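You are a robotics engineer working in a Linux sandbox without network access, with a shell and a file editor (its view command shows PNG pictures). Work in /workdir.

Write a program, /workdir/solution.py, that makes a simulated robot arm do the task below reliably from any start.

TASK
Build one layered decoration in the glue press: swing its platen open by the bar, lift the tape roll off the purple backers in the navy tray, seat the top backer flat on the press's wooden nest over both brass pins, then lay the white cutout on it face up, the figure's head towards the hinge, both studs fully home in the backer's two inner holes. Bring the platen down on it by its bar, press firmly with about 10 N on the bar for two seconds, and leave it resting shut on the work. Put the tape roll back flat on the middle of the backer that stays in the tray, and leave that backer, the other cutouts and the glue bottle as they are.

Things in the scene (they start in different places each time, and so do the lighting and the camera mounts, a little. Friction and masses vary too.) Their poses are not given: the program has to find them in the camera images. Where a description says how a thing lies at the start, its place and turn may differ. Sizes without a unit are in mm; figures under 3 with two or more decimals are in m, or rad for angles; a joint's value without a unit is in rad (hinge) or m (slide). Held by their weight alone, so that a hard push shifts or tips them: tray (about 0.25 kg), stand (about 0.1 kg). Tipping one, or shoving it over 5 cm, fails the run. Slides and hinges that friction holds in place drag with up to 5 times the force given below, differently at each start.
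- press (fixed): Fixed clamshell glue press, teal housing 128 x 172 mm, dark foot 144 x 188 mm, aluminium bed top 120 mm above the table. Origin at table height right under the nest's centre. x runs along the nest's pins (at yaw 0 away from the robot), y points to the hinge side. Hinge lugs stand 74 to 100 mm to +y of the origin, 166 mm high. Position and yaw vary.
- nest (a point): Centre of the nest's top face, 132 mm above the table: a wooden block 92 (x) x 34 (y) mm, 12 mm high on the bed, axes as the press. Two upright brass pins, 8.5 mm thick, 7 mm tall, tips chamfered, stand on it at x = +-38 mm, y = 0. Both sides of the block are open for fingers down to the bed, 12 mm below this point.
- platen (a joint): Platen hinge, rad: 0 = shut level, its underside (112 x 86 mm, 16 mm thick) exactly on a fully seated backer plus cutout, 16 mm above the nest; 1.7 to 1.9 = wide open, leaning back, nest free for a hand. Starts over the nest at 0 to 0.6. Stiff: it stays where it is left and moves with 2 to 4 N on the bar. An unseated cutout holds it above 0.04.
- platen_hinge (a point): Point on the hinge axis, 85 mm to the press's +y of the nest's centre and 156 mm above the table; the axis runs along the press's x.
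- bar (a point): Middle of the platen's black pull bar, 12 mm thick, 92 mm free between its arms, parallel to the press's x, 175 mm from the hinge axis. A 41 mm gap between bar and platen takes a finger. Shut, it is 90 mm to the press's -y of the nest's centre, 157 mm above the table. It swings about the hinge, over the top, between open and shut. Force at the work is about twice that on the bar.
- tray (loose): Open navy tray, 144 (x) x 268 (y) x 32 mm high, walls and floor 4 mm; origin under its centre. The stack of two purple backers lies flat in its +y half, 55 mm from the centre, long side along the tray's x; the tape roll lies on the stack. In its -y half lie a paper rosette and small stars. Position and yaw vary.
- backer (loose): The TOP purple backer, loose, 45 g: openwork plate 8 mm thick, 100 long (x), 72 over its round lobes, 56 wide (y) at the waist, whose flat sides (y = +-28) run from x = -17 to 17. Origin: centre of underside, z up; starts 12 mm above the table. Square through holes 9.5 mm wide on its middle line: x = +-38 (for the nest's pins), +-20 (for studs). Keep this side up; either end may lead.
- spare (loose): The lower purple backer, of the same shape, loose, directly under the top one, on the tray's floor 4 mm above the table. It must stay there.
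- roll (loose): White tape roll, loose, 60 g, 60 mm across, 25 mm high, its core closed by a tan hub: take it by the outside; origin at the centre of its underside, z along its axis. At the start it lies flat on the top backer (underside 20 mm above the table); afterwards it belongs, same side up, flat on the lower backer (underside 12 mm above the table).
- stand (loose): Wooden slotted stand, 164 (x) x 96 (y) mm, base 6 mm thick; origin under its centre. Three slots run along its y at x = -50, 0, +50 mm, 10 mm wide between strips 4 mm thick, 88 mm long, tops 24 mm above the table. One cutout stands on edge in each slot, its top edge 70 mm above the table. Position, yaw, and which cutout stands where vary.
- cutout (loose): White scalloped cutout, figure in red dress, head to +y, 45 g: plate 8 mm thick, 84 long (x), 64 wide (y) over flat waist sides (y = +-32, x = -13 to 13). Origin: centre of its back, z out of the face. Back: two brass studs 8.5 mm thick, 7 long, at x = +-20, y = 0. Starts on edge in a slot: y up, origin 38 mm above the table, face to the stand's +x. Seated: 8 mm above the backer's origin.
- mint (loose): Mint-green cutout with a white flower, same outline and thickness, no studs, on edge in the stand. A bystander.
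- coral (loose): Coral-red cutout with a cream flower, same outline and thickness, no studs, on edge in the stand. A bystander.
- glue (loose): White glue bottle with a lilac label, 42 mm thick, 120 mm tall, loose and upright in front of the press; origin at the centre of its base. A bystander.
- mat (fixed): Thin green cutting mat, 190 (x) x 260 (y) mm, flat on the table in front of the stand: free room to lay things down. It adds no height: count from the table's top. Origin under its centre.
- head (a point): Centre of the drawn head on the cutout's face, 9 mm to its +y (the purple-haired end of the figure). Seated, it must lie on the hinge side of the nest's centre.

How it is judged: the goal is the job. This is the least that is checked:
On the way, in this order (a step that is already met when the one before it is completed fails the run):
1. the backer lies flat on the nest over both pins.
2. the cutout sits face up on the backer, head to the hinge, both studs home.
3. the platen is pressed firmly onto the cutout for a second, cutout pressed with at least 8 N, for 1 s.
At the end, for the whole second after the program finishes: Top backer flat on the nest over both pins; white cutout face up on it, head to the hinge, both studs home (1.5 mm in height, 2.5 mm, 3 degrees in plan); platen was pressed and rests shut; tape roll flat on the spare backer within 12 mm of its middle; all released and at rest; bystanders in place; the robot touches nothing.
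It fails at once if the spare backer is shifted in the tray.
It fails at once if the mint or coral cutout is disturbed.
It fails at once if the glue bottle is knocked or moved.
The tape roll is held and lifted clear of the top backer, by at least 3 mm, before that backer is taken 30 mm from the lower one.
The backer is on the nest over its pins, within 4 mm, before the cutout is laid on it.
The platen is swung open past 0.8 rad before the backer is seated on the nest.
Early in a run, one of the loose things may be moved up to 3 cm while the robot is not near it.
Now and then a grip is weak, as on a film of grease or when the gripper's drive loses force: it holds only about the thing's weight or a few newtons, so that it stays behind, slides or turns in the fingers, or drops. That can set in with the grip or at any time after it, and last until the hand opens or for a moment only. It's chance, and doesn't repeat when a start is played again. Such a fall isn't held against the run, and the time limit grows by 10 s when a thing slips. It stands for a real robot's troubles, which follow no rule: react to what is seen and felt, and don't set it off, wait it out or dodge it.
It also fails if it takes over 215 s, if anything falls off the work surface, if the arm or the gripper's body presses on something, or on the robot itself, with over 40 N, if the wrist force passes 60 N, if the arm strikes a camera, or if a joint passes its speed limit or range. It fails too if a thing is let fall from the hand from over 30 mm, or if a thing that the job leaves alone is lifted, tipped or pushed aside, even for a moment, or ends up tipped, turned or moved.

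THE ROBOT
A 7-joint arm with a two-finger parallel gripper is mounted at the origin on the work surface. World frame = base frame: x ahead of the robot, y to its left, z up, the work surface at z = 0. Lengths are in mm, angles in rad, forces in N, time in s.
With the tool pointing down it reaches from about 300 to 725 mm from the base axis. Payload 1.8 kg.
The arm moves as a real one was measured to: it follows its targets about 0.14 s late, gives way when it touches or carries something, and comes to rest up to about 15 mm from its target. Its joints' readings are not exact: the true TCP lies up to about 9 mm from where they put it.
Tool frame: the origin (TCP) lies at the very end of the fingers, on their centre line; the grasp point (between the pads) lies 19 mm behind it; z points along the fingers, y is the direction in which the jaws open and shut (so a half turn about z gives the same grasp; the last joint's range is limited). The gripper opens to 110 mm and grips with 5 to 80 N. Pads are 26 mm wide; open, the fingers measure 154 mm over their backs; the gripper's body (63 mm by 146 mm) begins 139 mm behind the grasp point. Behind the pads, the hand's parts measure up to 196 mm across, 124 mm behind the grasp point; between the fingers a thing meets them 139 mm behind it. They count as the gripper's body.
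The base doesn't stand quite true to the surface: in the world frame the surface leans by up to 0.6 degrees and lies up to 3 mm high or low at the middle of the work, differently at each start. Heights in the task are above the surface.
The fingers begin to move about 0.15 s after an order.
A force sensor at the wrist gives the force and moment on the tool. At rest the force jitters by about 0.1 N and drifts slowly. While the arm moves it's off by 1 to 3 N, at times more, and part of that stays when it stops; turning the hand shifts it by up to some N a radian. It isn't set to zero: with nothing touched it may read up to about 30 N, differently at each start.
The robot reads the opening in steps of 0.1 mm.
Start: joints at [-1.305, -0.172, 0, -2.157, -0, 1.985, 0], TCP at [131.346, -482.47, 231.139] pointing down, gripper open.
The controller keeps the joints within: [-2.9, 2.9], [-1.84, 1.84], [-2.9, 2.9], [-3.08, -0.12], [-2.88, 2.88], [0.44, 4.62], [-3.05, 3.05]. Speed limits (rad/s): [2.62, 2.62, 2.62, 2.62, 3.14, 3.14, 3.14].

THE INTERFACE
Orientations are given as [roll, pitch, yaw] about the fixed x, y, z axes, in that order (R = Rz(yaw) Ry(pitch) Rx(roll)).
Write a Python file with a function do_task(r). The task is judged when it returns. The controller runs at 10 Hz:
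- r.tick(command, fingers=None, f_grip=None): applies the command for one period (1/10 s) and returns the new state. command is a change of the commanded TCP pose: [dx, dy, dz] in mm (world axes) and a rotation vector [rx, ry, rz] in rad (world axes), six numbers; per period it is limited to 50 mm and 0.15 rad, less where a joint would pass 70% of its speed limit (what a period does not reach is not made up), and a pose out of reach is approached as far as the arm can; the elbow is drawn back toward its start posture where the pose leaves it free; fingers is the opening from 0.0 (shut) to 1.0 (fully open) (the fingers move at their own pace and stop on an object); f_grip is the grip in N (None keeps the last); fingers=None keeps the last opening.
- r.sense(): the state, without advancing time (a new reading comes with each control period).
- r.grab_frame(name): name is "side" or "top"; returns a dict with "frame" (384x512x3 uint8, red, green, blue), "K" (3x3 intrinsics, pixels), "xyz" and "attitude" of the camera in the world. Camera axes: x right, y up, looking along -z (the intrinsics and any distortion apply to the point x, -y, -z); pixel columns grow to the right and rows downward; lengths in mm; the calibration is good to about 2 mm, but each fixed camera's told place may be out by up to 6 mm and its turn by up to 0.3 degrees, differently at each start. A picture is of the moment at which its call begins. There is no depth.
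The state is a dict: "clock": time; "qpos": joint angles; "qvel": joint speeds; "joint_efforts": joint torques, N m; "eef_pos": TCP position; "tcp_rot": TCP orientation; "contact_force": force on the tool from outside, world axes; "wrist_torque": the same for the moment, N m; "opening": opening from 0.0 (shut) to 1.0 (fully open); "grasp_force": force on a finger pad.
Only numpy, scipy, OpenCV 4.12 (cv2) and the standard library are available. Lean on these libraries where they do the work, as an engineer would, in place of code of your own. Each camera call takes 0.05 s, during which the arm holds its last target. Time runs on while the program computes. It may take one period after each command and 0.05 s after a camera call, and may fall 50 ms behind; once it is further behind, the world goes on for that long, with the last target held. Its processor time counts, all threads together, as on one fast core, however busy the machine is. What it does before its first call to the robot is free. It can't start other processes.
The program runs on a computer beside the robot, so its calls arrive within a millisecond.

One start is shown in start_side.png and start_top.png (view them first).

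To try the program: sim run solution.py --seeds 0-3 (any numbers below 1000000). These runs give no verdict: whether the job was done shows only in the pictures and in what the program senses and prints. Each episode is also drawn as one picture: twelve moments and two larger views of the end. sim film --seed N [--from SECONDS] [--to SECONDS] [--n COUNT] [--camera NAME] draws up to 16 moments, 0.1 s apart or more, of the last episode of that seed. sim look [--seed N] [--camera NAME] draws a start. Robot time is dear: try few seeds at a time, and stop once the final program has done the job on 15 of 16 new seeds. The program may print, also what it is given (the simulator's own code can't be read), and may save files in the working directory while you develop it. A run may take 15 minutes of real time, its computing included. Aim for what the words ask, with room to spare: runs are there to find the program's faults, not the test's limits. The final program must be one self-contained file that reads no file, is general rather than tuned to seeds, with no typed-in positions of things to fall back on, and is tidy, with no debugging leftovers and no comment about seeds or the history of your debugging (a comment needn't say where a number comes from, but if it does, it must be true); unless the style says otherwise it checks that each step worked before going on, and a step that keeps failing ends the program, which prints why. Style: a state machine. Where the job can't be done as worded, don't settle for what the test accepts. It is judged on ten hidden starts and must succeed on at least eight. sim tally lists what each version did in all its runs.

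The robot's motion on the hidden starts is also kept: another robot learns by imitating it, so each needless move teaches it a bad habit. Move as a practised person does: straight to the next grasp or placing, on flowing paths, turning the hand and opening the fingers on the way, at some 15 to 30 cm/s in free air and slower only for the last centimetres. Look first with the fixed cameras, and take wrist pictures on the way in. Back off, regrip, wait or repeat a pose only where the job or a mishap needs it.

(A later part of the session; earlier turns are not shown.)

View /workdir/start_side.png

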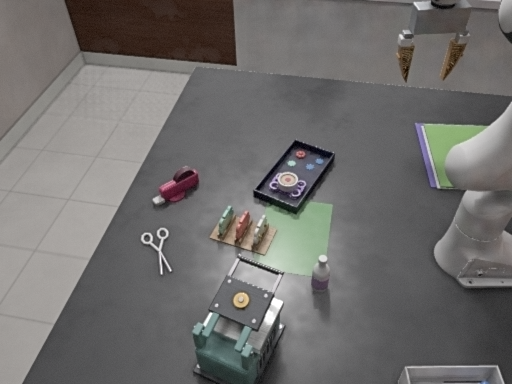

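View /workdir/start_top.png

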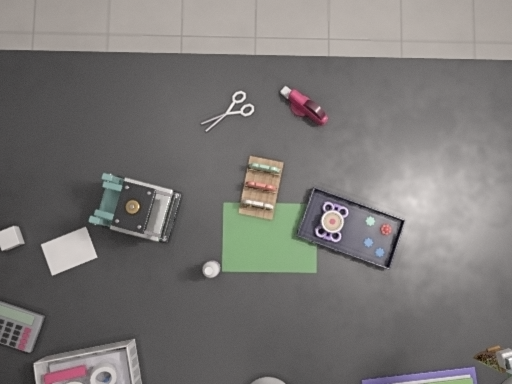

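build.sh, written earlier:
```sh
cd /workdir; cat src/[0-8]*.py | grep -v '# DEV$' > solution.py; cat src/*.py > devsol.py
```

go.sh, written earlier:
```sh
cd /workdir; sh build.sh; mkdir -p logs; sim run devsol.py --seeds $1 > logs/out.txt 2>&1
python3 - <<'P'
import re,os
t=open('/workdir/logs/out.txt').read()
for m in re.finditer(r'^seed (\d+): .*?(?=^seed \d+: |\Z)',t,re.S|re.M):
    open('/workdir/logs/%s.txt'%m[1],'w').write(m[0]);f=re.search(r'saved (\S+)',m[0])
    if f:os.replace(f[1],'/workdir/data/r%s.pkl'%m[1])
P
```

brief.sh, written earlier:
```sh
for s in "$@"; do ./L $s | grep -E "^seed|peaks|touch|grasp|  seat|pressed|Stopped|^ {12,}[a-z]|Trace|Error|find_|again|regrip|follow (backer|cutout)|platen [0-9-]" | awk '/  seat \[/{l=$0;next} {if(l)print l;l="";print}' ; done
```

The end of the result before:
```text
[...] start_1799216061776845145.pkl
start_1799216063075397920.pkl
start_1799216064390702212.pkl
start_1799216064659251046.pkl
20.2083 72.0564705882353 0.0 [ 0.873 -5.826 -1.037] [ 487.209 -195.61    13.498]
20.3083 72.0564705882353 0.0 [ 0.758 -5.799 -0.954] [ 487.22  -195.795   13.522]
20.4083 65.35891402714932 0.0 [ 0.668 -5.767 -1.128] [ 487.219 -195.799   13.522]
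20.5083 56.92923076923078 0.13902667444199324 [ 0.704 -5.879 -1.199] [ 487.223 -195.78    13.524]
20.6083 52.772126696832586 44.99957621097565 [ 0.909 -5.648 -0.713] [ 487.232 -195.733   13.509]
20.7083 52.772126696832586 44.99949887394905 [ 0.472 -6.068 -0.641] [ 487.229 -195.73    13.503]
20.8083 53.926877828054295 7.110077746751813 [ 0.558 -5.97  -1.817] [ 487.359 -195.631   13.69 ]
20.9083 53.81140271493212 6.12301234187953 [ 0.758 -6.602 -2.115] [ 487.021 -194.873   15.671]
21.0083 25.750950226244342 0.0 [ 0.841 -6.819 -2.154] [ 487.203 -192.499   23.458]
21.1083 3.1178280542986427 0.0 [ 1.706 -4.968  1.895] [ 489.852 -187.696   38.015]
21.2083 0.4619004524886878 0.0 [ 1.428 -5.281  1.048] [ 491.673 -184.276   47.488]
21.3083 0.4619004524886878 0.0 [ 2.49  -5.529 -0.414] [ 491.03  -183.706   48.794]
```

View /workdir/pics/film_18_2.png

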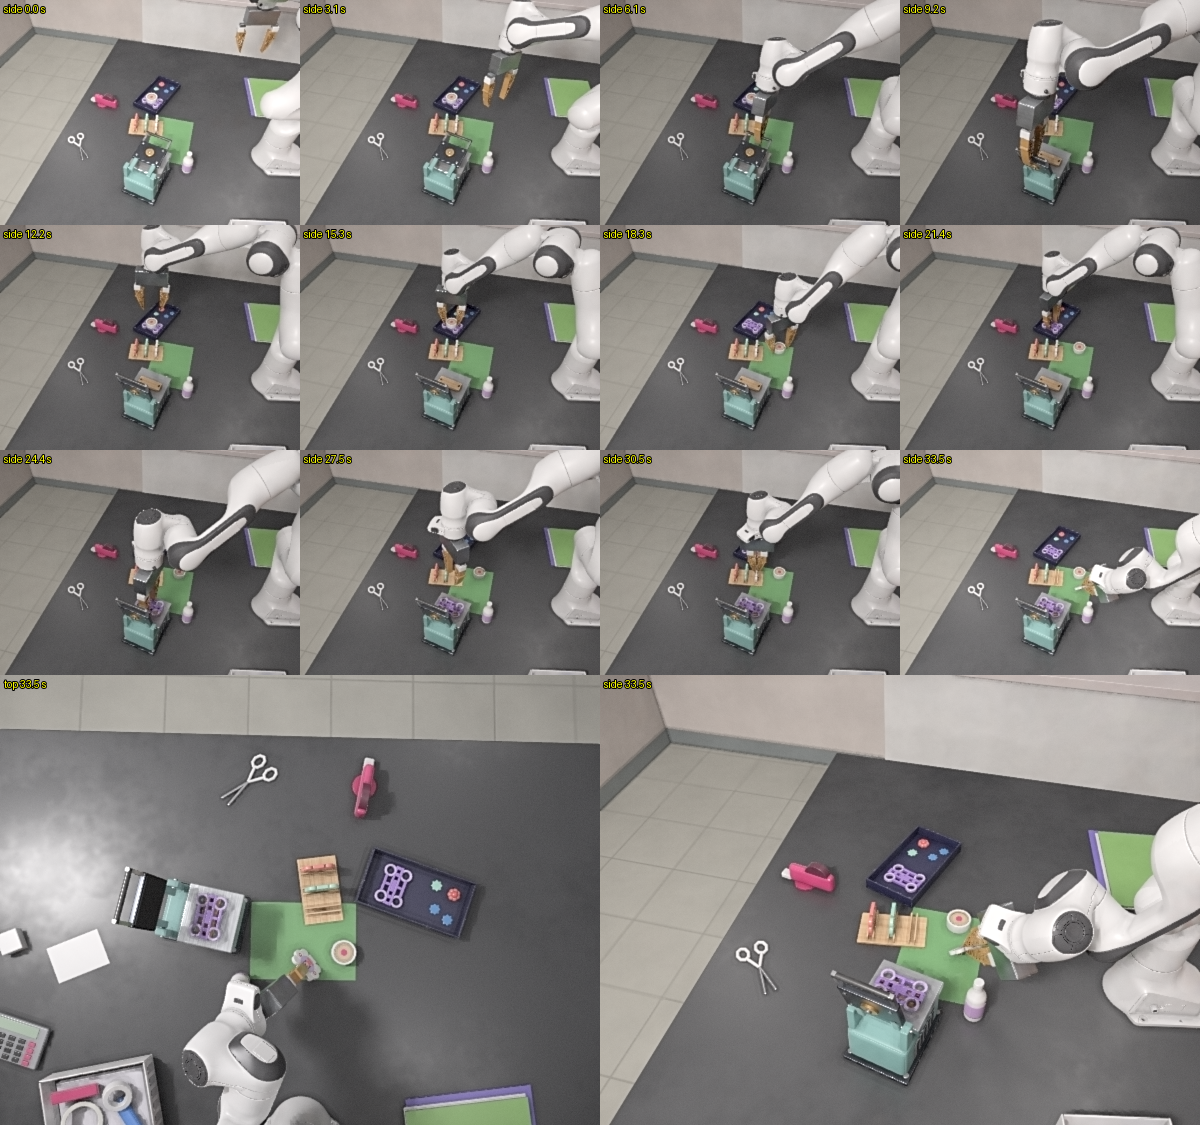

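```bash
cd /workdir && wc -l src/* && cat src/0_head.py src/1_vis.py src/2_models.py
```

```bash
cd /workdir && cat src/3_arm.py src/4_scene.py
```

```bash
cd /workdir && cat src/5_job.py
```

```bash
cd /workdir && cat src/9_dev.py build.sh go.sh L brief.sh ed.py v.py vv.py; sim tally
```

```text
    6 src/0_head.py
  257 src/1_vis.py
  117 src/2_models.py
  264 src/3_arm.py
  344 src/4_scene.py
  643 src/5_job.py
   21 src/9_dev.py
 1652 total
"""Builds one layered decoration in the glue press.

The job is a state machine (class Job). All poses are in the table's frame, in mm and rad. Things are
found by drawing simple solid models over the two fixed cameras' pictures. A Kalman filter ties the
cameras, the joint readings and the table together from sightings of the fingers and from touches.
"""
from collections import Counter

import cv2
import numpy as np
from scipy.spatial.transform import Rotation

cv2.setNumThreads(1)


def rot(x=0.0, y=0.0, z=0.0):
    """Rotation matrix of a rotation vector."""
    return cv2.Rodrigues(np.array([x, y, z], float))[0]


def rotvec(matrix):
    return Rotation.from_matrix(matrix).as_rotvec()


def frame(position=(0, 0, 0), rotation=np.eye(3)):
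    pose = np.eye(4)
    pose[:3, :3], pose[:3, 3] = rotation, position
    return pose


def flat(x, y, z, yaw):
    return frame((x, y, z), rot(z=yaw))


def apply(pose, points):
    return np.asarray(points, float) @ pose[:3, :3].T + pose[:3, 3]


def yaw_of(pose):
    return np.arctan2(pose[1, 0], pose[0, 0])


def wrap(angle, period=2 * np.pi):
    return (angle + period / 2) % period - period / 2


# ---------------------------------------------------------------- shapes

def rectangle(x0, x1, y0, y1):
    (x0, x1), (y0, y1) = sorted((x0, x1)), sorted((y0, y1))
    return np.array([[x0, y0], [x1, y0], [x1, y1], [x0, y1]], float)


def circle(x, y, radius, n=14):
    angle = np.arange(n) * 2 * np.pi / n
    return np.c_[x + radius * np.cos(angle), y + radius * np.sin(angle)]


class Shape:
    """Flat faces on one or more rigid bodies; faces with the same paint share a colour."""

    def __init__(self, screened_by=("arm", "platen")):
        self.points, self.faces, self.paints, self.screened_by = [], [], {}, screened_by

    def face(self, points, normal, paint, layer, body=0, pose=np.eye(4)):
        index = self.paints.setdefault((*paint, body), len(self.paints))
        start = len(self.points)
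        self.points += list(apply(pose, points))
        self.faces.append((start, len(self.points), index, layer, body, pose[:3, :3] @ normal))

    def prism(self, outline, z0, z1, paint, layer, body=0, pose=np.eye(4), hole=None, wall=None):
        """Extrudes an anticlockwise outline; a wall paint ending in * is split by direction."""
        loops = [outline] if hole is None else [outline, hole[::-1]]
        cap = np.vstack([np.vstack([loop, loop[:1]]) for loop in loops])
        for z, up in ((z0, -1), (z1, 1))[int(z0 == z1):]:
            self.face(np.c_[cap, np.full(len(cap), z)], (0, 0, up), (paint, up), layer + 0.5, body, pose)
        wall = wall or paint + "*"
        for loop in loops if z1 > z0 else []:
            for a, b in zip(loop, np.roll(loop, -1, 0)):
                normal = (b[1] - a[1], a[0] - b[0], 0)
                side = round(np.arctan2(normal[1], normal[0]) / (np.pi / 2)) % 4
                self.face([(*a, z0), (*b, z0), (*b, z1), (*a, z1)], normal,
                          (wall, "wall", side * wall.endswith("*")), layer, body, pose)

    def box(self, x0, x1, y0, y1, z0, z1, *args, **kwargs):
        self.prism(rectangle(x0, x1, y0, y1), z0, z1, *args, **kwargs)

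    def done(self):
        self.points = np.array(self.points)
        self.start, self.stop, self.paint, self.layer, self.body, self.normal = map(np.array, zip(*self.faces))
        self.point_body = np.repeat(self.body, self.stop - self.start)
        self.paint_body = np.array([paint[-1] for paint in self.paints])
        self.blind = np.array([paint[0].startswith("blind") for paint in self.paints])
        return self

    def placed(self, poses):
        points = np.empty_like(self.points)
        for body, pose in enumerate(poses):
            points[self.point_body == body] = apply(pose, self.points[self.point_body == body])
        return points


# ---------------------------------------------------------------- pictures

class Camera:
    def __init__(self, K, pose):
        self.K, self.pose, self.centre = K, pose, pose[:3, 3]

    def project(self, points):
        rays = (np.asarray(points) - self.centre) @ self.pose[:3, :3] * (1, -1, -1) @ self.K.T
        return rays[..., :2] / rays[..., 2:]

    def on_plane(self, pixel, z):
        ray = self.pose[:3, :3] @ (np.linalg.solve(self.K, (*pixel, 1)) * (1, -1, -1))
        return self.centre + ray * (z - self.centre[2]) / ray[2]


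class View:
    """One picture with the camera that took it, and masks of what the arm and the platen hide in it."""

    def __init__(self, name, rgb, camera):
        self.name, self.rgb, self.camera = name, rgb, camera
        self.screens = {}
        self.ycc = cv2.cvtColor(rgb, cv2.COLOR_RGB2YCrCb).astype(np.float32) * np.float32([1, 2, 2])


def smooth(image, sigma):
    return cv2.GaussianBlur(image, (2 * int(2.5 * sigma + 0.5) + 1,) * 2, sigma).reshape(image.shape)


def slope(image, axis):
    return cv2.Sobel(image, -1, 1 - axis, axis, ksize=1, scale=0.5).reshape(image.shape)


class Overlay:
    """A shape drawn over a patch of one view, in colours taken from that view."""
    FINE = 4

    def __init__(self, view, shape, poses, margin=7):
        self.view, self.shape = view, shape
        points = shape.placed(poses)
        self.shown = ~np.repeat(shape.blind[shape.paint], shape.stop - shape.start)
        pixels = view.camera.project(points[self.shown])
        self.low = np.clip(pixels.min(0) - margin, 0, (500, 372)).astype(int)
        self.high = np.clip(pixels.max(0) + margin, self.low + 12, (512, 384)).astype(int)
        window = np.s_[self.low[1]:self.high[1], self.low[0]:self.high[0]]
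        self.patch = view.ycc[window]
        self.clear = np.ones((*self.patch.shape[:2], 1), np.float32)
        for name in shape.screened_by:
            if name in view.screens:
                self.clear[view.screens[name][window] > 0] = 0
        centres = np.add.reduceat(points, shape.start) / (shape.stop - shape.start)[:, None]
        sight = view.camera.centre - centres
        normals = np.einsum("nij,nj->ni", np.array(poses)[shape.body, :3, :3], shape.normal)
        order = np.lexsort((-np.linalg.norm(sight, axis=1), shape.layer))
        order = order[(normals * sight).sum(1)[order] > 0]
        self.paints, index = np.unique(shape.paint[order], return_inverse=True)
        self.faces = np.c_[shape.start[order], shape.stop[order], index + 1].tolist()
        rows, columns = self.patch.shape[:2]
        cells = np.arange(rows * columns).reshape(rows, columns) * (len(self.paints) + 1)
        self.cells = cells.repeat(self.FINE, 0).repeat(self.FINE, 1)

    def pixels(self, poses):
        return self.view.camera.project(self.shape.placed(poses)) - self.low

    def labels(self, poses):
        corners = np.round(((self.pixels(poses) + 0.5) * self.FINE - 0.5) * 16).astype(np.int32)
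        image = np.zeros(self.cells.shape, np.uint8)
        for start, stop, label in self.faces:
            cv2.fillPoly(image, [corners[start:stop]], label, shift=4)
        return image

    def coverage(self, poses):
        """Each paint's share of each pixel."""
        size = (*self.patch.shape[:2], len(self.paints) + 1)
        counts = np.bincount((self.cells + self.labels(poses)).ravel(), minlength=np.prod(size)).reshape(size)
        return counts[..., 1:].astype(np.float32) / self.FINE ** 2

    def draw(self, poses, blur):
        """Takes the backdrop from around the shape, solves for each paint's colour and compares.

        Brightness and colour are drawn apart, because the cameras smear colour much more.
        """
        self.sharp = self.coverage(poses)
        alpha = smooth(self.sharp.sum(-1, keepdims=True), blur + 0.3)[..., 0]
        hidden = smooth(self.sharp @ self.shape.blind[self.paints, None].astype(np.float32), blur + 0.3)[..., 0]
        self.used = (alpha > 0.03) & (hidden < 0.1)
        area = self.used.sum()
        self.used &= self.clear[..., 0] > 0
        self.visible = self.used.sum() / max(area, 1)
        bands = []
        for patch, own, added in ((self.patch[..., :1], 0.35, blur), (self.patch[..., 1:], 1.7, blur - 0.4)):
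            cover = smooth(self.sharp, np.hypot(own, added))
            alpha = cover.sum(-1, keepdims=True)
            outside = (alpha < 0.08) * self.clear
            known = np.dstack([patch * outside, outside])
            known = (smooth(known, np.hypot(own, added) + 0.6) + 1e-3 * cv2.blur(known, (21, 21)))[self.used]
            backdrop = known[:, :-1] / (known[:, -1:] + 1e-9)
            rest = smooth(patch, added)[self.used] - backdrop * (1 - alpha[self.used])
            bands.append((cover, alpha, backdrop, rest, patch.mean((0, 1))))
        self.weight = np.ones(self.used.sum(), np.float32)
        for _ in range(2):
            colours, residuals = [], []
            for cover, _, _, rest, mean in bands:
                cover = cover[self.used]
                weighted = cover.T * self.weight
                colours.append(np.linalg.solve(weighted @ cover + 0.05 * np.eye(len(self.paints), dtype=np.float32),
                                               weighted @ rest + 0.05 * mean))
                residuals.append(cover @ colours[-1] - rest)
            self.residual = np.hstack(residuals)
            self.weight = 1 / (1 + (self.residual ** 2).sum(-1) / 20 ** 2)
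        self.colours, self.bands = np.hstack(colours), bands
        bare = np.hstack([rest - backdrop * alpha[self.used] for _, alpha, backdrop, rest, _ in bands])
        self.match = 1 - (np.abs(self.residual).sum() + 50) / (np.abs(bare).sum() + 50)
        self.slopes = [np.hstack([slope(cover @ colour, axis)[self.used] - backdrop * slope(alpha, axis)[self.used]
                                  for (cover, alpha, backdrop, _, _), colour in zip(bands, colours)]) for axis in (0, 1)]
        return self

    def tint(self, paint):
        """Brightness, redness and blueness found for a paint's upward faces."""
        index = self.shape.paints[paint, 1, 0]
        return self.colours[np.argmin(abs(self.paints - index))] - (0, 256, 256)

    def jacobian(self, poses, nudged):
        """How the drawing changes with each nudge, taking each body's motion in the image as affine."""
        shape, pixels = self.shape, self.pixels(poses)
        shifts = np.array([self.pixels(other) - pixels for other in nudged])
        places = np.c_[np.argwhere(self.used)[:, ::-1], np.ones(self.used.sum())]
        flow = np.zeros((len(nudged), len(places), 2))
        cover = self.bands[0][0][self.used]
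        for body in range(len(poses)):
            own = (shape.point_body == body) & self.shown
            if own.any():
                here = cover @ (shape.paint_body[self.paints] == body) > (0.02 if body else -1)
                flow[:, here] = places[here] @ (np.linalg.pinv(np.c_[pixels[own], np.ones(own.sum())]) @ shifts[:, own])
        return -(self.slopes[0] * flow[..., :1] + self.slopes[1] * flow[..., 1:]).reshape(len(nudged), 3 * len(places))


def fit(views, shape, place, start, steps, blurs=(1.7, 1.7, 1.2, 1.2, 0.7, 0.7, 0.7), stiffness=30):
    """Gauss-Newton on the numbers that place(numbers, view) turns into the shape's body poses."""
    x, steps = np.array(start, float), np.array(steps, float)
    overlays = [Overlay(view, shape, place(x, view)) for view in views]
    for blur in blurs:
        hessian, gradient = stiffness * np.eye(len(x)), np.zeros(len(x))
        for overlay in overlays:
            poses = place(x, overlay.view)
            overlay.draw(poses, blur)
            jacobian = overlay.jacobian(poses, [place(x + step, overlay.view) for step in np.diag(steps)])
            weighted = jacobian * np.repeat(overlay.weight, 3)
            hessian += weighted @ jacobian.T
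            gradient += weighted @ overlay.residual.ravel()
        x -= steps * np.clip(1.3 * np.linalg.solve(hessian, gradient), -4, 4)
    return x, overlays


# hue from, hue to (OpenCV's 0-180, wrapping), least saturation, least value
COLOURS = {"teal": (72, 96, 35, 70), "wood": (8, 26, 55, 70), "red": (168, 6, 70, 90), "green": (45, 68, 55, 70)}


def mask(view, colour):
    first, last, saturation, value = COLOURS[colour]
    h, s, v = cv2.split(cv2.cvtColor(view.rgb, cv2.COLOR_RGB2HSV))
    return (((h.astype(int) - first) % 180 <= (last - first) % 180) & (s >= saturation) & (v >= value)).astype(np.uint8)


# ---------------------------------------------------------------- models of the things

HINGE = np.array([0, 85, 156])
BAR_RADIUS, NEST_TOP, BED_TOP, PIN, PLATE = 175, 132, 120, 7, 8
TRAY_FLOOR = 4
SLOTS = (50, 0, -50)
ON_EDGE = np.array([[0, 0, 1], [1, 0, 0], [0, 1, 0.0]])
DOWN = rot(x=np.pi)
FINGER = np.array([(0, 0), (0, -135), (12.5, -135), (12.5, -120), (39, -120), (34, -70), (2, 0)])


def scalloped():
    quarter = np.array([(42, 3), (39, 9), (35, 13), (36.5, 20), (33, 27), (25, 30.5), (18, 28), (14, 24), (13, 32)])
    half = np.vstack([quarter, quarter[::-1] * (-1, 1)])
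    return np.vstack([half, -half])


def make_hand():
    """Bodies: the far finger, the near finger, the gripper's body."""
    shape = Shape(screened_by=("platen",))
    for body in (0, 1):
        shape.prism(FINGER, -13, 13, "finger", 2 * body, body, frame(rotation=ON_EDGE))
        shape.box(-13, 13, 35, 39, -84, -80, "rib", 2 * body + 0.2, body, wall="rib")
        shape.box(-14.3, 14.3, 12.5, 43, -145, -120, "clamp", 2 * body + 1, body)
        shape.box(-13, 13, 12.5, 41, -158, -145, "blind", 2 * body + 1.6, body)
    shape.box(-27, 27, -74, 74, -230, -157, "blind", 5, 2)
    return shape.done()


def hand_poses(tcp, opening, camera):
    fingers = [tcp @ flat(0, 0, 0, turn) @ frame((0, opening / 2, 0)) for turn in (0, np.pi)]
    return sorted(fingers, key=lambda pose: -np.linalg.norm(pose[:3, 3] - camera.centre)) + [tcp]


def make_press():
    """Bodies: the press, the platen."""
    shape = Shape(screened_by=("arm",))
    shape.box(-62, 62, -66, 104, 60, 112, "blind", 0)
    shape.box(-61, 61, 40, 104, 112, 112, "housing", 1)
    shape.box(-67, 67, -64, 59, 112, BED_TOP, "bed", 2)
    shape.box(-46, 46, -17, 17, BED_TOP, NEST_TOP, "nest", 3)
    for side in (-1, 1):
        shape.prism(circle(side * 38, 0, 4.2, 8), NEST_TOP, NEST_TOP + PIN - 1, "pin", 3.6, wall="pin")
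        shape.box(side * 46.7, side * 61.3, 74, 100, 112, 166, "lug", 4.2)
        shape.box(side * 28.3, side * 43, -42, 7, -8, 8, "arm", 4.2, 1)
        shape.box(side * 46, side * 54, -BAR_RADIUS, -128, -3, 5, "rod", 5, 1)
        for y in (-114, -56):
            shape.prism(circle(side * 42, y, 4, 8), 10, 10, "screw", 8, 1)
    shape.box(-56, 56, -128, -42, -8, 8, "platen", 6, 1)
    shape.prism(circle(0, 0, 6, 8), -54, 54, "bar", 7, 1, frame((0, -BAR_RADIUS, 1), rot(y=np.pi / 2)), wall="bar")
    shape.prism(circle(0, -85, 16.8), 8, 13.3, "boss", 8, 1, wall="boss")
    shape.prism(circle(0, -85, 5, 8), 16, 16, "nut", 9, 1)
    return shape.done()


def platen_pose(press, angle):
    return press @ frame(HINGE, rot(x=-angle))


def bar_point(press, angle):
    return apply(platen_pose(press, angle), (0, -BAR_RADIUS, 1))


def add_backer(shape, body, layer):
    shape.box(-3, 3, -22, 22, 0, PLATE, "plate", layer, body, wall="plate")
    shape.box(-50, 50, -9.5, 9.5, 0, PLATE, "plate", layer, body, wall="plate")
    for x in (-38, -20, 20, 38):
        shape.box(x - 4.7, x + 4.7, -4.7, 4.7, PLATE, PLATE, "hole", layer + 0.2, body)
    for side in (-1, 1):
        shape.box(-21, 21, side * 22, side * 28, 0, PLATE, "plate", layer, body, wall="plate")
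        for end in (-1, 1):
            shape.prism(circle(end * 34.5, side * 21, 15.5, 12), 0, PLATE, "lobe", layer + 0.1, body, wall="lobe",
                        hole=circle(end * 34.5, side * 21, 9.7, 10))


def add_roll(shape, body, layer):
    shape.prism(circle(0, 0, 30.2, 20), 0, 25, "roll", layer, body, wall="roll")
    shape.prism(circle(0, 0, 24.8, 20), 25, 25, "hub", layer + 1, body)
    shape.prism(circle(0, 0, 7.7), 25, 25, "dot", layer + 2, body)


def make_pile(*parts):
    """One body for each part, listed from the top down."""
    shape = Shape()
    for body, add in enumerate(parts):
        add(shape, body, -4 * body)
    return shape.done()


def make_stand():
    shape = Shape()
    shape.box(-82, 82, -48, 48, 0, 6, "wood", 0)
    for slot, x in enumerate(SLOTS):
        shape.box(x + 5, x + 9, -44, 44, 6, 24, "wood", 3 * slot + 1)
        shape.prism(scalloped(), 0, PLATE, f"face {slot}", 3 * slot + 2, 0, frame((x - 4, 0, 38), ON_EDGE),
                    wall=f"rim {slot}")
        shape.box(x - 9, x - 5, -44, 44, 6, 24, "wood", 3 * slot + 3)
    return shape.done()


def make_cutout():
    shape = Shape()
    shape.prism(scalloped(), 0, PLATE, "plate", 0, wall="plate")
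    hair = np.array([(10.5, -4), (10.5, 12), (5, 18), (-5, 18), (-10.5, 12), (-10.5, -4)])
    dress = np.array([(7, -1), (-7, -1), (-12, -17), (12, -17)])
    drawing = [(circle(0, 0, 21.5, 16), "disc"), (hair, "hair"), (circle(0, 6, 7.5, 10), "face"), (dress, "dress"),
               (circle(-28, 0, 4.7, 8), "flower"), (circle(28, 0, 4.7, 8), "flower")]
    for layer, (outline, paint) in enumerate(drawing, 1):
        shape.prism(outline, PLATE, PLATE, paint, layer)
    return shape.done()


HAND, PRESS, STAND = make_hand(), make_press(), make_stand()
SHAPES = {"roll": make_pile(add_roll), "backer": make_pile(add_backer), "cutout": make_cutout()}
STACK, ROLL_ON_STACK = make_pile(add_backer, add_backer), make_pile(add_roll, add_backer, add_backer)
```

```text


# ---------------------------------------------------------------- the arm

# Modified Denavit-Hartenberg rows (a, d, alpha), and the flange and the TCP along the last axis.
LINKS = [(0, 333, 0), (0, 0, -np.pi / 2), (0, 316, np.pi / 2), (82.5, 0, np.pi / 2),
         (-82.5, 384, -np.pi / 2), (0, 0, np.pi / 2), (88, 0, np.pi / 2)]
LINK_POSES = [frame((a, 0, 0), rot(x=alpha)) @ frame((0, 0, d)) for a, d, alpha in LINKS]
FLANGE, TOOL = 107, 348.3
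# Rough masses (kg) and centres (m) of the links, the last with the hand.
MASSES = np.array([5.0, 0.65, 3.2, 3.6, 1.2, 1.7, 1.9])
CENTRES = np.array([(0, 0, -0.05), (0, -0.03, 0), (0.028, 0.039, -0.067), (-0.053, 0.104, 0.027),
                    (-0.012, 0.041, -0.038), (0.06, -0.014, -0.01), (0, 0, 0.13)])
# The joint controller's springs and dampers and the joints' friction, fitted to logged motion (SI units).
JOINT_SPRING, TASK_SPRING = np.diag([40, 30, 50, 25, 35, 25, 10.0]), np.diag([400] * 3 + [15] * 3)
JOINT_DAMPER, TASK_DAMPER = np.diag([4, 6, 5, 5, 3, 2, 1.0]), np.diag([37] * 3 + [2] * 3)
FRICTION = np.array([0.8, 1.25, 0.72, 0.88, 0.75, 0.34, 0.4])
TORQUE_BIAS = np.array([-0.1, -1.14, -0.05, 0.44, 0, 0, 0.1])
ELBOW_PULL = 0.07
PERIOD, RAMP, CRUISE = 0.1, 0.55, 270
JOINT_STEP = 0.63 * PERIOD * np.array([2.62] * 4 + [3.14] * 3)
METRES = np.array([1e-3] * 3 + [1] * 3)
# Directions (x, y, z and the three turns) in which the arm lets itself be pushed off its path.
RIGID, SOFT, SOFT_IN_HEIGHT = np.zeros(6), np.array([1, 1, 1, 0, 0, 0]), np.array([0, 0, 1, 0, 0, 0])


def joint_frames(q):
    poses = [np.eye(4)]
    for link, angle in zip(LINK_POSES, q):
        poses.append(poses[-1] @ link @ flat(0, 0, 0, angle))
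    return np.array(poses[1:])


def jacobian_at(frames, length):
    """In SI units, for the point `length` mm along the last joint's axis."""
    axes, origins = frames[:, :3, 2], frames[:, :3, 3]
    return np.c_[np.cross(axes, origins[-1] + length * axes[-1] - origins) / 1000, axes].T


def inertia(frames):
    axes, origins = frames[:, :3, 2], frames[:, :3, 3] / 1000
    centres = origins + np.einsum("nij,nj->ni", frames[:, :3, :3], CENTRES)
    levers = np.cross(axes, centres[:, None] - origins) * np.tri(7)[..., None]
    return np.einsum("n,nik,njk->ij", MASSES, levers, levers) + 0.05 * np.eye(7)


def between(a, b):
    """The shift and the rotation vector that take pose a to pose b, in world axes."""
    return np.r_[b[:3, 3] - a[:3, 3], rotvec(b[:3, :3] @ a[:3, :3].T)]


def moved(pose, change):
    return frame(pose[:3, 3] + change[:3], rot(*change[3:]) @ pose[:3, :3])


def raised(pose, height):
    return frame(pose[:3, 3] + (0, 0, height), pose[:3, :3])


def upright(position, yaw, tilt=0.0):
    """A hand pose pointing down; a positive tilt swings the fingertips towards the yawed +y."""
    return frame(position, rot(z=yaw) @ rot(x=tilt) @ DOWN)


def ease(share, ramp):
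    """Progress along a stroke that speeds up over its first `ramp` share and slows over its last."""
    if share > 0.5:
        return 1 - ease(1 - share, ramp)
    covered = (share - ramp / np.pi * np.sin(np.pi * share / ramp)) / 2 if share < ramp else share - ramp / 2
    return covered / (1 - ramp)


def timing(cruise):
    """Duration and ramp share of a stroke that would take `cruise` seconds at its top speed."""
    if cruise > RAMP:
        return cruise + RAMP, RAMP / (cruise + RAMP)
    return max(2 * np.sqrt(cruise * RAMP), 0.45), 0.5


class Calibration:
    """Kalman filter over the errors of both cameras, the joints and the table, and the things' places."""
    CAMERAS = {"top": slice(0, 6), "side": slice(6, 12)}
    JOINTS, TABLE = slice(12, 19), slice(19, 22)
    THINGS = {name: slice(22 + 2 * i, 24 + 2 * i)
              for i, name in enumerate(("press", "roll", "backer", "spare", "stand", "cutout"))}

    def __init__(self):
        self.spread = np.r_[([3] * 3 + [0.0025] * 3) * 2, [0.004] * 7, 1.8, 0.005, 0.005, [30] * 12]
        self.x, self.P = np.zeros(len(self.spread)), np.diag(self.spread ** 2)
        self.told, self.poses = {}, {}

    def table(self, x):
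        height, roll, pitch = x[self.TABLE]
        return frame((500, 0, height), rot(roll, pitch)) @ frame((-500, 0, 0))

    def camera(self, name, x=None):
        x = self.x if x is None else x
        K, pose = self.told[name]
        return Camera(K, self.table(x) @ moved(pose, x[self.CAMERAS[name]]))

    def tcp(self, q, x=None):
        x = self.x if x is None else x
        return self.table(x) @ joint_frames(q + x[self.JOINTS])[-1] @ frame((0, 0, TOOL))

    def pose(self, thing):
        pose = self.poses[thing].copy()
        pose[:2, 3] = self.x[self.THINGS[thing]]
        return pose

    def put(self, thing, pose):
        """Takes the thing to be about there, forgetting earlier sightings."""
        part = self.THINGS[thing]
        self.P[part], self.P[:, part] = 0, 0
        self.P[part, part] = np.diag(self.spread[part] ** 2)
        self.x[part], self.poses[thing] = pose[:2, 3], pose

    def update(self, error, noise, gate=4.5):
        """Takes in a measurement that says error(x) = 0, unless it is too unlikely."""
        residual = np.atleast_1d(error(self.x))
        H = np.array([(error(self.x + step) - residual) / step.sum() for step in np.diag(self.spread / 10)]).T
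        S = H @ self.P @ H.T + np.diag(np.square(noise))
        print("  update", np.round(residual, 2), np.sqrt(np.diag(S)).round(2))  # DEV
        if residual @ np.linalg.solve(S, residual) > gate ** 2:
            return False
        gain = self.P @ H.T @ np.linalg.inv(S)
        self.x, self.P = self.x - gain @ residual, self.P - gain @ H @ self.P
        return True

    def saw_thing(self, thing, view, pose, height):
        pixel, part = view.camera.project(pose[:3, 3] + (0, 0, height)), self.THINGS[thing]
        return self.update(lambda x: self.camera(view.name, x).project((*x[part], pose[2, 3] + height)) - pixel,
                           (0.5, 0.5) if view.name == "top" else (0.25, 0.45))

    def saw_hand(self, q, view, tcp):
        middle = (0, 0, -70)
        pixel = view.camera.project(apply(tcp, middle))
        self.P[self.JOINTS, self.JOINTS] += np.eye(7) * 0.0004 ** 2
        return self.update(lambda x: self.camera("side", x).project(apply(self.tcp(q, x), middle)) - pixel, (0.25, 0.35))

    def touched(self, q, height):
        return self.update(lambda x: self.tcp(q, x)[2, 3:] - height, (0.4,))


class Mishap(Exception):
    """A step went wrong; `resume` names the state to go on from, or is None if there is no remedy."""

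    def __init__(self, reason, resume):
        super().__init__(reason)
        self.resume = resume


class Arm:
    """Follows overlapping smooth strokes, making up for the arm's lag, softness and joint friction."""

    def __init__(self, robot, calibration):
        self.robot, self.calibration = robot, calibration
        self.state = robot.sense()
        self.reading = joint_frames(self.state["qpos"])[-1] @ frame((0, 0, TOOL))
        self.sent = self.base = self.goal = self.reading
        self.strokes, self.time = [], 0.0
        self.correction = np.zeros(6)
        self.integral, self.friction = TORQUE_BIAS.copy(), np.zeros(7)
        self.push, self.yielding = np.zeros(3), RIGID
        self.jaws, self.squeeze, self.held = 110.0, 30.0, None

    @property
    def q(self):
        return np.array(self.state["qpos"])

    @property
    def pose(self):
        return moved(self.reading, self.correction)

    @property
    def force(self):
        return np.array(self.state["contact_force"])

    @property
    def opening(self):
        return 110 * self.state["opening"]

    @property
    def remaining(self):
        return max([start + duration - self.time for start, duration, _ in self.strokes], default=0.0)

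    def reference(self, time):
        pose = self.base
        for start, duration, path in self.strokes:
            pose = moved(pose, path(min(max((time - start) / duration, 0.0), 1.0)))
        return pose

    def add(self, path, duration, overlap=0.0):
        """Queues path(share), a change of pose, to begin `overlap` seconds before the strokes so far end."""
        self.strokes.append((self.time + max(self.remaining - overlap, 0.5 * PERIOD), duration, path))
        self.goal = moved(self.goal, path(1.0))

    def stroke(self, goal, overlap=0.0, speed=CRUISE):
        change = between(self.goal, goal)
        duration, ramp = timing(max(np.linalg.norm(change[:3]) / speed, np.linalg.norm(change[3:]) / 1.2,
                                    np.linalg.norm(goal[:3, 2] - self.goal[:3, 2]) / 0.62))
        self.add(lambda share: change * ease(share, ramp), duration, overlap)

    def halt(self, position=None):
        """Drops the queued strokes and holds the hand's planned attitude at a position, by default the present one."""
        position = self.pose[:3, 3] if position is None else position
        self.base = self.goal = frame(position, self.reference(self.time)[:3, :3])
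        self.strokes = []

    def brake(self):
        now = self.reference(self.time)
        coast = between(now, self.reference(self.time + PERIOD)) * 0.3 / PERIOD
        self.halt()
        self.push, self.yielding = np.zeros(3), RIGID
        self.strokes = [(self.time, 0.3, lambda share: coast * (share - share ** 2 / 2))]
        self.goal = moved(self.goal, coast / 2)

    def settle(self, tolerance):
        self.run()
        for _ in range(5):
            if np.linalg.norm(between(self.pose, self.goal)[:3]) < tolerance:
                break
            self.tick()

    def run(self, until_left=0.0):
        while self.remaining > until_left + 0.03:
            self.tick()

    def wait(self, seconds):
        for _ in range(round(seconds / PERIOD)):
            self.tick()

    def tick(self):
        q, frames = self.q, joint_frames(self.q)
        tool, flange = jacobian_at(frames, TOOL), jacobian_at(frames, FLANGE)
        spring = JOINT_SPRING + flange.T @ TASK_SPRING @ flange
        damper = JOINT_DAMPER + flange.T @ TASK_DAMPER @ flange
        inverse = np.linalg.pinv(tool)
        before, now, soon, later = (self.reference(self.time + k * PERIOD) for k in (-1, 0, 1, 2))
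        drift = -ELBOW_PULL * q[2] * (np.eye(7) - inverse @ tool)[:, 2]
        last, first, second = (inverse @ (between(a, b) * METRES) + drift
                               for a, b in ((before, now), (now, soon), (soon, later)))
        step = 0.17 * first + 0.83 * second
        error = inverse @ (between(self.pose, now) * METRES * (1 - self.yielding))
        beyond = np.sign(error) * np.maximum(abs(error) - 0.00017, 0) * (0.17, 1, 0.17, 1, 1, 1, 1)
        self.friction = np.clip(self.friction + step / 0.001 + beyond / 0.003, -1, 1)
        self.integral = self.integral + 0.22 * spring @ error
        speed_error = (last + first) / (2 * PERIOD) - self.state["qvel"]
        torque = (damper @ (step / PERIOD + 0.2 * speed_error) + inertia(frames) @ (second - first) / PERIOD ** 2
                  + FRICTION * self.friction + self.integral + 0.45 * spring @ error + tool[:3].T @ self.push)
        lead = tool @ (np.linalg.solve(spring, torque) + 0.33 * second) / METRES
        command = between(self.sent, moved(moved(soon, -self.correction), lead))
        command /= max(1.0, np.linalg.norm(command[:3]) / 49, np.linalg.norm(command[3:]) / 0.148,
                       np.max(abs(inverse @ (command * METRES) + drift) / JOINT_STEP))
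        self.sent = moved(self.sent, command)
        self.state = self.robot.tick(command, fingers=self.jaws / 110, f_grip=self.squeeze)
        self.time += PERIOD
        self.reading = joint_frames(self.q)[-1] @ frame((0, 0, TOOL))
        self.correction += 0.45 * (between(self.reading, self.calibration.tcp(self.q)) - self.correction)
        while self.strokes and sum(self.strokes[0][:2]) < self.time - PERIOD:
            self.base = moved(self.base, self.strokes.pop(0)[2](1.0))
        DEV.tick(self)  # DEV
        if self.held and self.opening < self.held[1] - 4:
            name, self.held = self.held[0], None
            raise Mishap(f"the {name} slipped out of the fingers", f"find_{name}")


# ---------------------------------------------------------------- finding things

PLANAR = (1, 1, 0.02)
HALF_TURN = np.arange(-np.pi / 2, np.pi / 2, 0.15)
BACKER_PATCH = [(rectangle(-50, 50, -34, 34), 1)]
THICKNESS = {"roll": 25, "backer": PLATE, "cutout": PLATE}


def blobs(binary, least, most=np.inf):
    """Pixel lists of the connected regions, largest first."""
    _, labels, stats, _ = cv2.connectedComponentsWithStats(binary)
    return [np.argwhere(labels[y:y + height, x:x + width] == i)[:, ::-1] + (x, y)
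            for i in 1 + np.argsort(-stats[1:, 4]) for x, y, width, height, area in [stats[i]] if least <= area <= most]


def footprint(view, pixels, z):
    """Pose (x along the longer side) and size of the least rectangle around pixels that lie at height z."""
    hull = cv2.convexHull(pixels.astype(np.int32))[:, 0]
    centre, size, angle = cv2.minAreaRect(np.float32([view.camera.on_plane(pixel, z)[:2] for pixel in hull]))
    return flat(*centre, 0, wrap(np.radians(angle) + np.pi / 2 * (size[0] < size[1]), np.pi)), sorted(size)[::-1]


def sample(image, pixels):
    pixels = np.clip(np.round(pixels).astype(int), 0, (511, 383))
    return image[pixels[..., 1], pixels[..., 0]]


def paint_over(image, camera, points, value=1):
    cv2.fillConvexPoly(image, cv2.convexHull(np.round(camera.project(points)).astype(np.int32)), value)


def corners(*ranges):
    return np.array(np.meshgrid(*ranges)).reshape(len(ranges), -1).T


def purple(view):
    r, g, b = cv2.split(smooth(view.rgb, 0.8).astype(np.float32))
    return np.clip((np.minimum(r, 3 * b - 2 * r) - g - 4) / (0.06 * b + 3), 0, 1)


def best_match(view, feature, patches, z, near=None):
    """Slides and turns (outline, value) patches over a feature map; returns their best pose and score (1 is perfect)."""
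    camera = view.camera
    home = camera.on_plane((256, 192), z) if near is None else np.array([*near[:2], z])
    anchor = camera.project(home)
    low, high = ((0, 0), (512, 384)) if near is None else (anchor - 20, anchor + 20)
    (x0, y0), (x1, y1) = np.clip([low, high], 0, (512, 384)).astype(int)
    window = np.pad(feature, 32)[y0:y1 + 64, x0:x1 + 64]
    best = (-np.inf, None)
    for yaw in HALF_TURN:
        template = np.zeros((65, 65), np.float32)
        for outline, value in patches:
            pixels = camera.project(apply(flat(*home, yaw), np.c_[outline, np.zeros(len(outline))])) - anchor + 32
            cv2.fillPoly(template, [np.round(pixels * 16).astype(np.int32)], value, shift=4)
        scores = cv2.matchTemplate(window, 2 * template - cv2.dilate(template, np.ones((7, 7))), cv2.TM_CCORR)
        _, score, _, (u, v) = cv2.minMaxLoc(scores / template.sum())
        if score > best[0]:
            best = score, flat(*camera.on_plane((x0 + u, y0 + v), z), yaw)
    return best[1], best[0]
< truncated lines 326-344 >
... thing's."""
    if overlay.visible < 0.3:
        return 0.0
    if thing == "roll":
        right = overlay.tint("dot")[1] > overlay.tint("roll")[1] + 25 and overlay.tint("roll")[0] > 130
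    elif thing == "backer":
        right = overlay.tint("plate")[2] > 14 and overlay.tint("plate")[1] > 4
    else:
        right = (overlay.tint("dress")[1] > overlay.tint("plate")[1] + 25
                 and overlay.tint("hair")[0] < overlay.tint("plate")[0] - 15)
    return max(overlay.match, 0.0) * right


class Scene:
    """What the cameras show."""

    def __init__(self, robot, calibration, arm):
        self.robot, self.known, self.arm = robot, calibration, arm
        self.platen = self.slot = self.mat = self.glue = None

    def look(self, *names):
        views = []
        for name in names or ("side", "top"):
            shot = self.robot.grab_frame(name)
            self.arm.time += PERIOD / 2
            attitude = Rotation.from_euler("xyz", shot["attitude"]).as_matrix()
            self.known.told[name] = np.array(shot["K"]), frame(shot["xyz"], attitude)
            views.append(View(name, np.ascontiguousarray(shot["frame"]), self.known.camera(name)))
            self.screen(views[-1])
            DEV.view(views[-1], self)  # DEV
        return views

    def screen(self, view):
        """Marks what the arm and the open platen hide."""
        camera, links, tcp = view.camera, joint_frames(self.arm.q), self.known.tcp(self.arm.q)
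        arm = view.screens["arm"] = np.zeros((384, 512), np.uint8)
        shoulder, elbow, wrist, knuckle = links[[0, 3, 4, 6], :3, 3]
        aside, tool = wrist + 85 * links[4, :3, 1], tcp[:3, 2]
        for a, b, radius in ((shoulder, elbow, 80), (elbow, wrist, 62), ((elbow + wrist) / 2, aside, 48),
                             (aside, knuckle, 55), (knuckle - 45 * tool, knuckle + 70 * tool, 52)):
            ball = np.c_[circle(0, 0, radius, 10), np.zeros(10)] @ camera.pose[:3, :3].T
            paint_over(arm, camera, np.vstack([a + ball, b + ball]))
        paint_over(arm, camera, apply(tcp, corners((-27, 27), (-76, 76), (-235, -155))))
        paint_over(arm, camera, apply(tcp @ flat(0, 0, 0, np.pi / 4), corners((0, 105), (-38, 38), (-290, -240))))
        outline = np.array([(x, y, z) for x in (-15, 15) for y, z in [*FINGER, (43, -120), (43, -150)]])
        for finger in hand_poses(tcp, self.arm.opening, camera)[:2]:
            paint_over(arm, camera, apply(finger, outline))
        view.screens["arm"] = cv2.dilate(arm, np.ones((3, 3)))
        if self.platen is not None and self.platen > 1.2:
            platen = view.screens["platen"] = np.zeros_like(arm)
            pose = platen_pose(self.known.pose("press"), self.platen)
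            paint_over(platen, camera, apply(pose, corners((-58, 58), (-185, 0), (-11, 11))))

    def record(self, thing, sightings, height, fresh=True):
        """Files a thing's (view, pose) sightings; `height` is where on the thing the fits are centred."""
        first = sightings[0][1]
        turns = [wrap(yaw_of(pose) - yaw_of(first)) for _, pose in sightings]
        weights = [3 if view.name == "top" else 1 for view, _ in sightings]
        turn = np.average(turns, weights=weights)
        if fresh:
            self.known.put(thing, nudged(first, (0, 0, turn)))
        else:
            old, share = self.known.poses[thing], sum(weights) / (sum(weights) + 4)
            self.known.poses[thing] = nudged(old, (0, 0, share * wrap(yaw_of(first) + turn - yaw_of(old))))
        print(thing, [(view.name, pose[:3, 3].round(1), round(yaw_of(pose), 3)) for view, pose in sightings])  # DEV
        for view, pose in sightings:
            self.known.saw_thing(thing, view, pose, height)

    def find_press(self, views):
        """Starts from the brass boss, with the turn and platen angle that best explain the screws and lugs."""
        screws = corners((-42, 42), (-114, -56), (10,))
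        clues = []
        for view in views:
            teal = mask(view, "teal")
            housing = blobs(teal, 150)
            discs = [blob for blob in blobs(mask(view, "wood"), 30) if np.ptp(blob, axis=0).max() < 24]
            if not housing or not discs:
                raise Mishap("the press is not in sight", "survey")
            boss = min(discs, key=lambda blob: np.linalg.norm(blob.mean(0) - housing[0].mean(0))
                       + 3 * np.ptp(np.ptp(blob, axis=0)))
            dots = cv2.morphologyEx(view.ycc[..., 0], cv2.MORPH_TOPHAT, np.ones((7, 7)))
            clues.append(((boss.min(0) + boss.max(0)) / 2, smooth(dots, 1.2), teal * 30.0))
        guesses = []
        for yaw, angle in corners(np.arange(-0.8, 0.8, 0.06), np.arange(0, 0.65, 0.1)):
            press = flat(0, 0, 0, yaw)
            platen = platen_pose(press, angle)
            centre = apply(platen, (0, -85, 13))
            points = np.vstack([apply(platen, screws), apply(press, [(54, 87, 166), (-54, 87, 166)])])
            score, places = 0, []
            for view, (boss, dots, teal) in zip(views, clues):
                places.append(view.camera.on_plane(boss, centre[2]) - centre)
                pixels = view.camera.project(points + places[-1])
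                score += sample(dots, pixels[:4]).sum() + sample(teal, pixels[4:]).sum()
            guesses.append((score, *places[0][:2], *places[1][:2], yaw, angle))
        self.record("press", self.fit_press(views, max(guesses)[1:]), 150)

    def fit_press(self, views, start):
        """Fits the press's place in each view, its turn and the platen's angle."""
        def place(x, view):
            press = flat(*(x[:2] if view.name == "side" else x[2:4]), 0, x[4])
            return [press, platen_pose(press, x[5])]

        x, overlays = fit(views, PRESS, place, start, (1, 1, 1, 1, 0.015, 0.015))
        DEV.show(overlays, place, x)  # DEV
        print("platen", x[5].round(3), [(round(o.match, 2), round(o.visible, 2)) for o in overlays])  # DEV
        self.platen = x[5]
        return [(view, place(x, view)[0]) for view in views]

    def find_platen(self, views, angles):
        """Measures the platen's angle, starting from the likeliest of `angles`; returns the press's sightings."""
        press = self.known.pose("press")

        def match(angle):
            poses = [press, platen_pose(press, angle)]
            return sum(Overlay(view, PRESS, poses).draw(poses, 1.2).match for view in views)

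        start = max(angles, key=match) if len(angles) > 1 else angles[0]
        return self.fit_press(views, (*press[:2, 3], *press[:2, 3], yaw_of(press), start))

    def find_stack(self, views):
        """The two backers in the tray with the roll on them."""
        top = views[-1]
        near = self.known.pose("backer")[:3, 3] if "backer" in self.known.poses else None
        guess, score = best_match(top, purple(top), BACKER_PATCH + [(circle(0, 0, 34), 0)], 20, near)
        print("stack", score)  # DEV
        if score < 0.12:
            raise Mishap("the backers are not in sight", "survey")

        def place(x, _):
            backer = raised(nudged(guess, x), -PLATE)
            return [nudged(guess, (*x[3:], 0)), backer, raised(backer, -PLATE)]

        rolls, backers = [], []
        for view in views:
            dots = [(view.camera.on_plane(blob.mean(0), 45) - guess[:3, 3])[:2] for blob in blobs(mask(view, "red"), 3)]
            dot = min([dot for dot in dots if np.linalg.norm(dot) < 40], key=np.linalg.norm, default=(0, 0))
            x, overlays = fit([view], ROLL_ON_STACK, place, (0, 0, 0, *dot), (*PLANAR, 1, 1))
            DEV.show(overlays, place, x)  # DEV
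            rolls.append((view, place(x, view)[0]))
            backers.append((view, place(x, view)[1]))
        self.record("roll", rolls, 20)
        self.record("backer", backers, PLATE)
        self.known.put("spare", raised(self.known.pose("backer"), -PLATE))

    def find_stand(self, top):
        """The stand, and the slot of the white cutout, which is less red than coral and more so than mint."""
        wood = blobs(cv2.morphologyEx(mask(top, "wood"), cv2.MORPH_CLOSE, np.ones((7, 7))), 800)
        if not wood:
            raise Mishap("the stand is not in sight", "survey")
        stand, _ = fit_level(top, STAND, footprint(top, wood[0], 6)[0])
        edge = corners((-2, 0, 2), range(-30, 31, 5), (60,))
        redness = [sample(top.ycc[..., 1], top.camera.project(apply(stand, edge + (x, 0, 0)))).mean() for x in SLOTS]
        self.slot = SLOTS[np.argsort(redness)[1]]
        self.record("stand", [(top, stand)], 35)

    def follow_stand(self, view, reach=0):
        """Finds the stand again in one view, up to `reach` mm from where it was."""
        stand = self.known.pose("stand")
        if reach:
            feature = cv2.morphologyEx(mask(view, "wood"), cv2.MORPH_CLOSE, np.ones((7, 7))) & (1 - view.screens["arm"])
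            board = apply(stand, corners(range(-80, 81, 8), range(-46, 47, 7), (6,)))
            shifts = corners(range(-reach, reach + 1, 3), range(-reach, reach + 1, 3), (0,))
            scores = sample(feature, view.camera.project(board + shifts[:, None])).mean(1)
            stand = nudged(stand, shifts[np.argmax(scores - 1e-3 * np.linalg.norm(shifts, axis=1))])
        stand, overlay = fit_level(view, STAND, stand)
        print("follow stand", between(self.known.pose("stand"), stand).round(3), round(overlay.match, 2), round(overlay.visible, 2))  # DEV
        if overlay.visible > 0.5:
            self.record("stand", [(view, stand)], 35, np.linalg.norm(between(self.known.pose("stand"), stand)[:2]) > 6)

    def find_mat(self, top):
        mats = [footprint(top, blob, 0) for blob in blobs(mask(top, "green"), 1500)]
        if not mats:
            raise Mishap("the mat is not in sight", "survey")
        self.mat = min(mats, key=lambda mat: abs(mat[1][0] - 255) + abs(mat[1][1] - 185))[0]

    def find_glue(self, views):
        """Looks around the mat for a round white thing with a white cap and a lilac label."""
        side, top = views
        grid = self.mat[:2, 3] + corners(range(-260, 261, 4), range(-260, 261, 4))

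        def at(view, image, z):
            return np.maximum(sample(image, view.camera.project(np.c_[grid, np.full(len(grid), z)])), 0)

        white = top.ycc[..., 0] - np.abs(top.ycc[..., 1:] - 256).sum(-1)
        score = (at(top, cv2.blur(white, (11, 11)) - cv2.blur(white, (27, 27)), 85)
                 * at(side, cv2.blur(side.ycc[..., 0], (5, 5)) - cv2.blur(side.ycc[..., 0], (21, 21)), 115)
                 * (0.05 + at(side, cv2.blur(purple(side), (9, 7)), 20)))
        self.glue = grid[np.argmax(score)]
        print("glue", self.glue.round(), score.max())  # DEV

    def sight_hand(self):
        """Finds the fingers in the side view and corrects the calibration by them; returns the view."""
        q, opening = self.arm.q, self.arm.opening
        view, = self.look("side")
        tcp = self.known.tcp(q)

        def place(x, _):
            return hand_poses(frame(tcp[:3, 3] + view.camera.pose[:3, :2] @ x, tcp[:3, :3]), opening, view.camera)

        x, (overlay,) = fit([view], HAND, place, (0, 0), (1, 1))
        DEV.show([overlay], place, x)  # DEV
        print("hand", tcp[:3, 3].round(), x.round(1), round(overlay.match, 2), round(overlay.visible, 2))  # DEV
        if overlay.match > 0.5:
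            self.known.saw_hand(q, view, place(x, view)[-1])
        return view

    def follow(self, thing, views, guess, spread=(0,)):
        """Sightings of a thing that should lie level near `guess`, in those views that show it well."""
        shape, below = (STACK, (-PLATE,)) if thing == "backer" and self.on_spare(guess) else (SHAPES[thing], ())
        sightings = []
        for view in views:
            start = guess
            if len(spread) > 1:
                overlay = Overlay(view, shape, [guess], margin=7 + max(spread) // 2)
                start = max((nudged(guess, shift) for shift in corners(spread, spread, (0,))),
                            key=lambda pose: resemblance(thing, overlay.draw([pose], 1.7)))
            pose, overlay = fit_level(view, shape, start, below)
            print("follow", thing, view.name, between(guess, pose).round(2), round(resemblance(thing, overlay), 2), round(overlay.visible, 2))  # DEV
            if resemblance(thing, overlay) > 0.45:
                sightings.append((view, pose))
                guess, spread = pose, (0,)
        return sightings

    def on_spare(self, pose):
        offset = between(self.known.pose("spare"), pose)
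        return np.linalg.norm(offset[:2]) < 8 and offset[2] > PLATE / 2

    def search(self, thing, views):
        """The full pose of a thing that may lie anywhere with its face up, or None."""
        side, top = views
        shape, spare, thickness = SHAPES[thing], self.known.pose("spare"), THICKNESS[thing]
        if thing == "backer":
            feature = purple(top)
            paint_over(feature, top.camera, apply(spare, corners((-54, 54), (-40, 40), (PLATE,))), 0.45)
            guess, _ = best_match(top, feature, BACKER_PATCH, 20)
            starts = [raised(guess, -PLATE) @ flat(*shift) for shift in corners((-6, 0, 6), (-6, 0, 6), (0,), (-0.15, 0, 0.15))]
        else:
            marks = [top.camera.on_plane(blob.mean(0), 12 + thickness) for blob in blobs(mask(top, "red"), 3, 110)]
            turns, mark = ([0], 0) if thing == "roll" else (np.arange(0, 2 * np.pi, 0.3), 10)
            starts = [flat(*spot[:2], 12, turn) @ frame((0, mark, 0)) for spot in marks for turn in turns
                      if 250 < np.linalg.norm(spot[:2]) < 900]

        def score(pose, among):
            return sum(resemblance(thing, Overlay(view, shape, [pose]).draw([pose], 1.3)) for view in among)

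        def along_ray(pose, z):
            face = top.camera.on_plane(top.camera.project(pose[:3, 3] + (0, 0, thickness)), z + thickness)
            return frame(face - (0, 0, thickness), pose[:3, :3])

        results = []
        for start in sorted(starts, key=lambda pose: -score(pose, [top]))[:3]:
            start = max((along_ray(start, z) for z in range(0, 165, 6)), key=lambda pose: score(pose, views))
            beneath = [spare] * (thing == "backer" and np.linalg.norm(between(spare, start)[:3]) < 110)

            def place(x, _):
                return [moved(start, x), *beneath]

            x, overlays = fit(views, STACK if beneath else shape, place, np.zeros(6), (1, 1, 1, 0.03, 0.03, 0.02),
                              blurs=(1.7,) * 5 + (1.2,) * 3 + (0.7,) * 3)
            DEV.show(overlays, place, x)  # DEV
            scores = [resemblance(thing, overlay) for overlay in overlays]
            print("search", moved(start, x)[:3, 3].round(1), rotvec(moved(start, x)[:3, :3]).round(2), np.round(scores, 2))  # DEV
            if min(scores) > 0.4:
                results.append((sum(scores), moved(start, x)))
        return max(results, key=lambda result: result[0])[1] if results else None
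```

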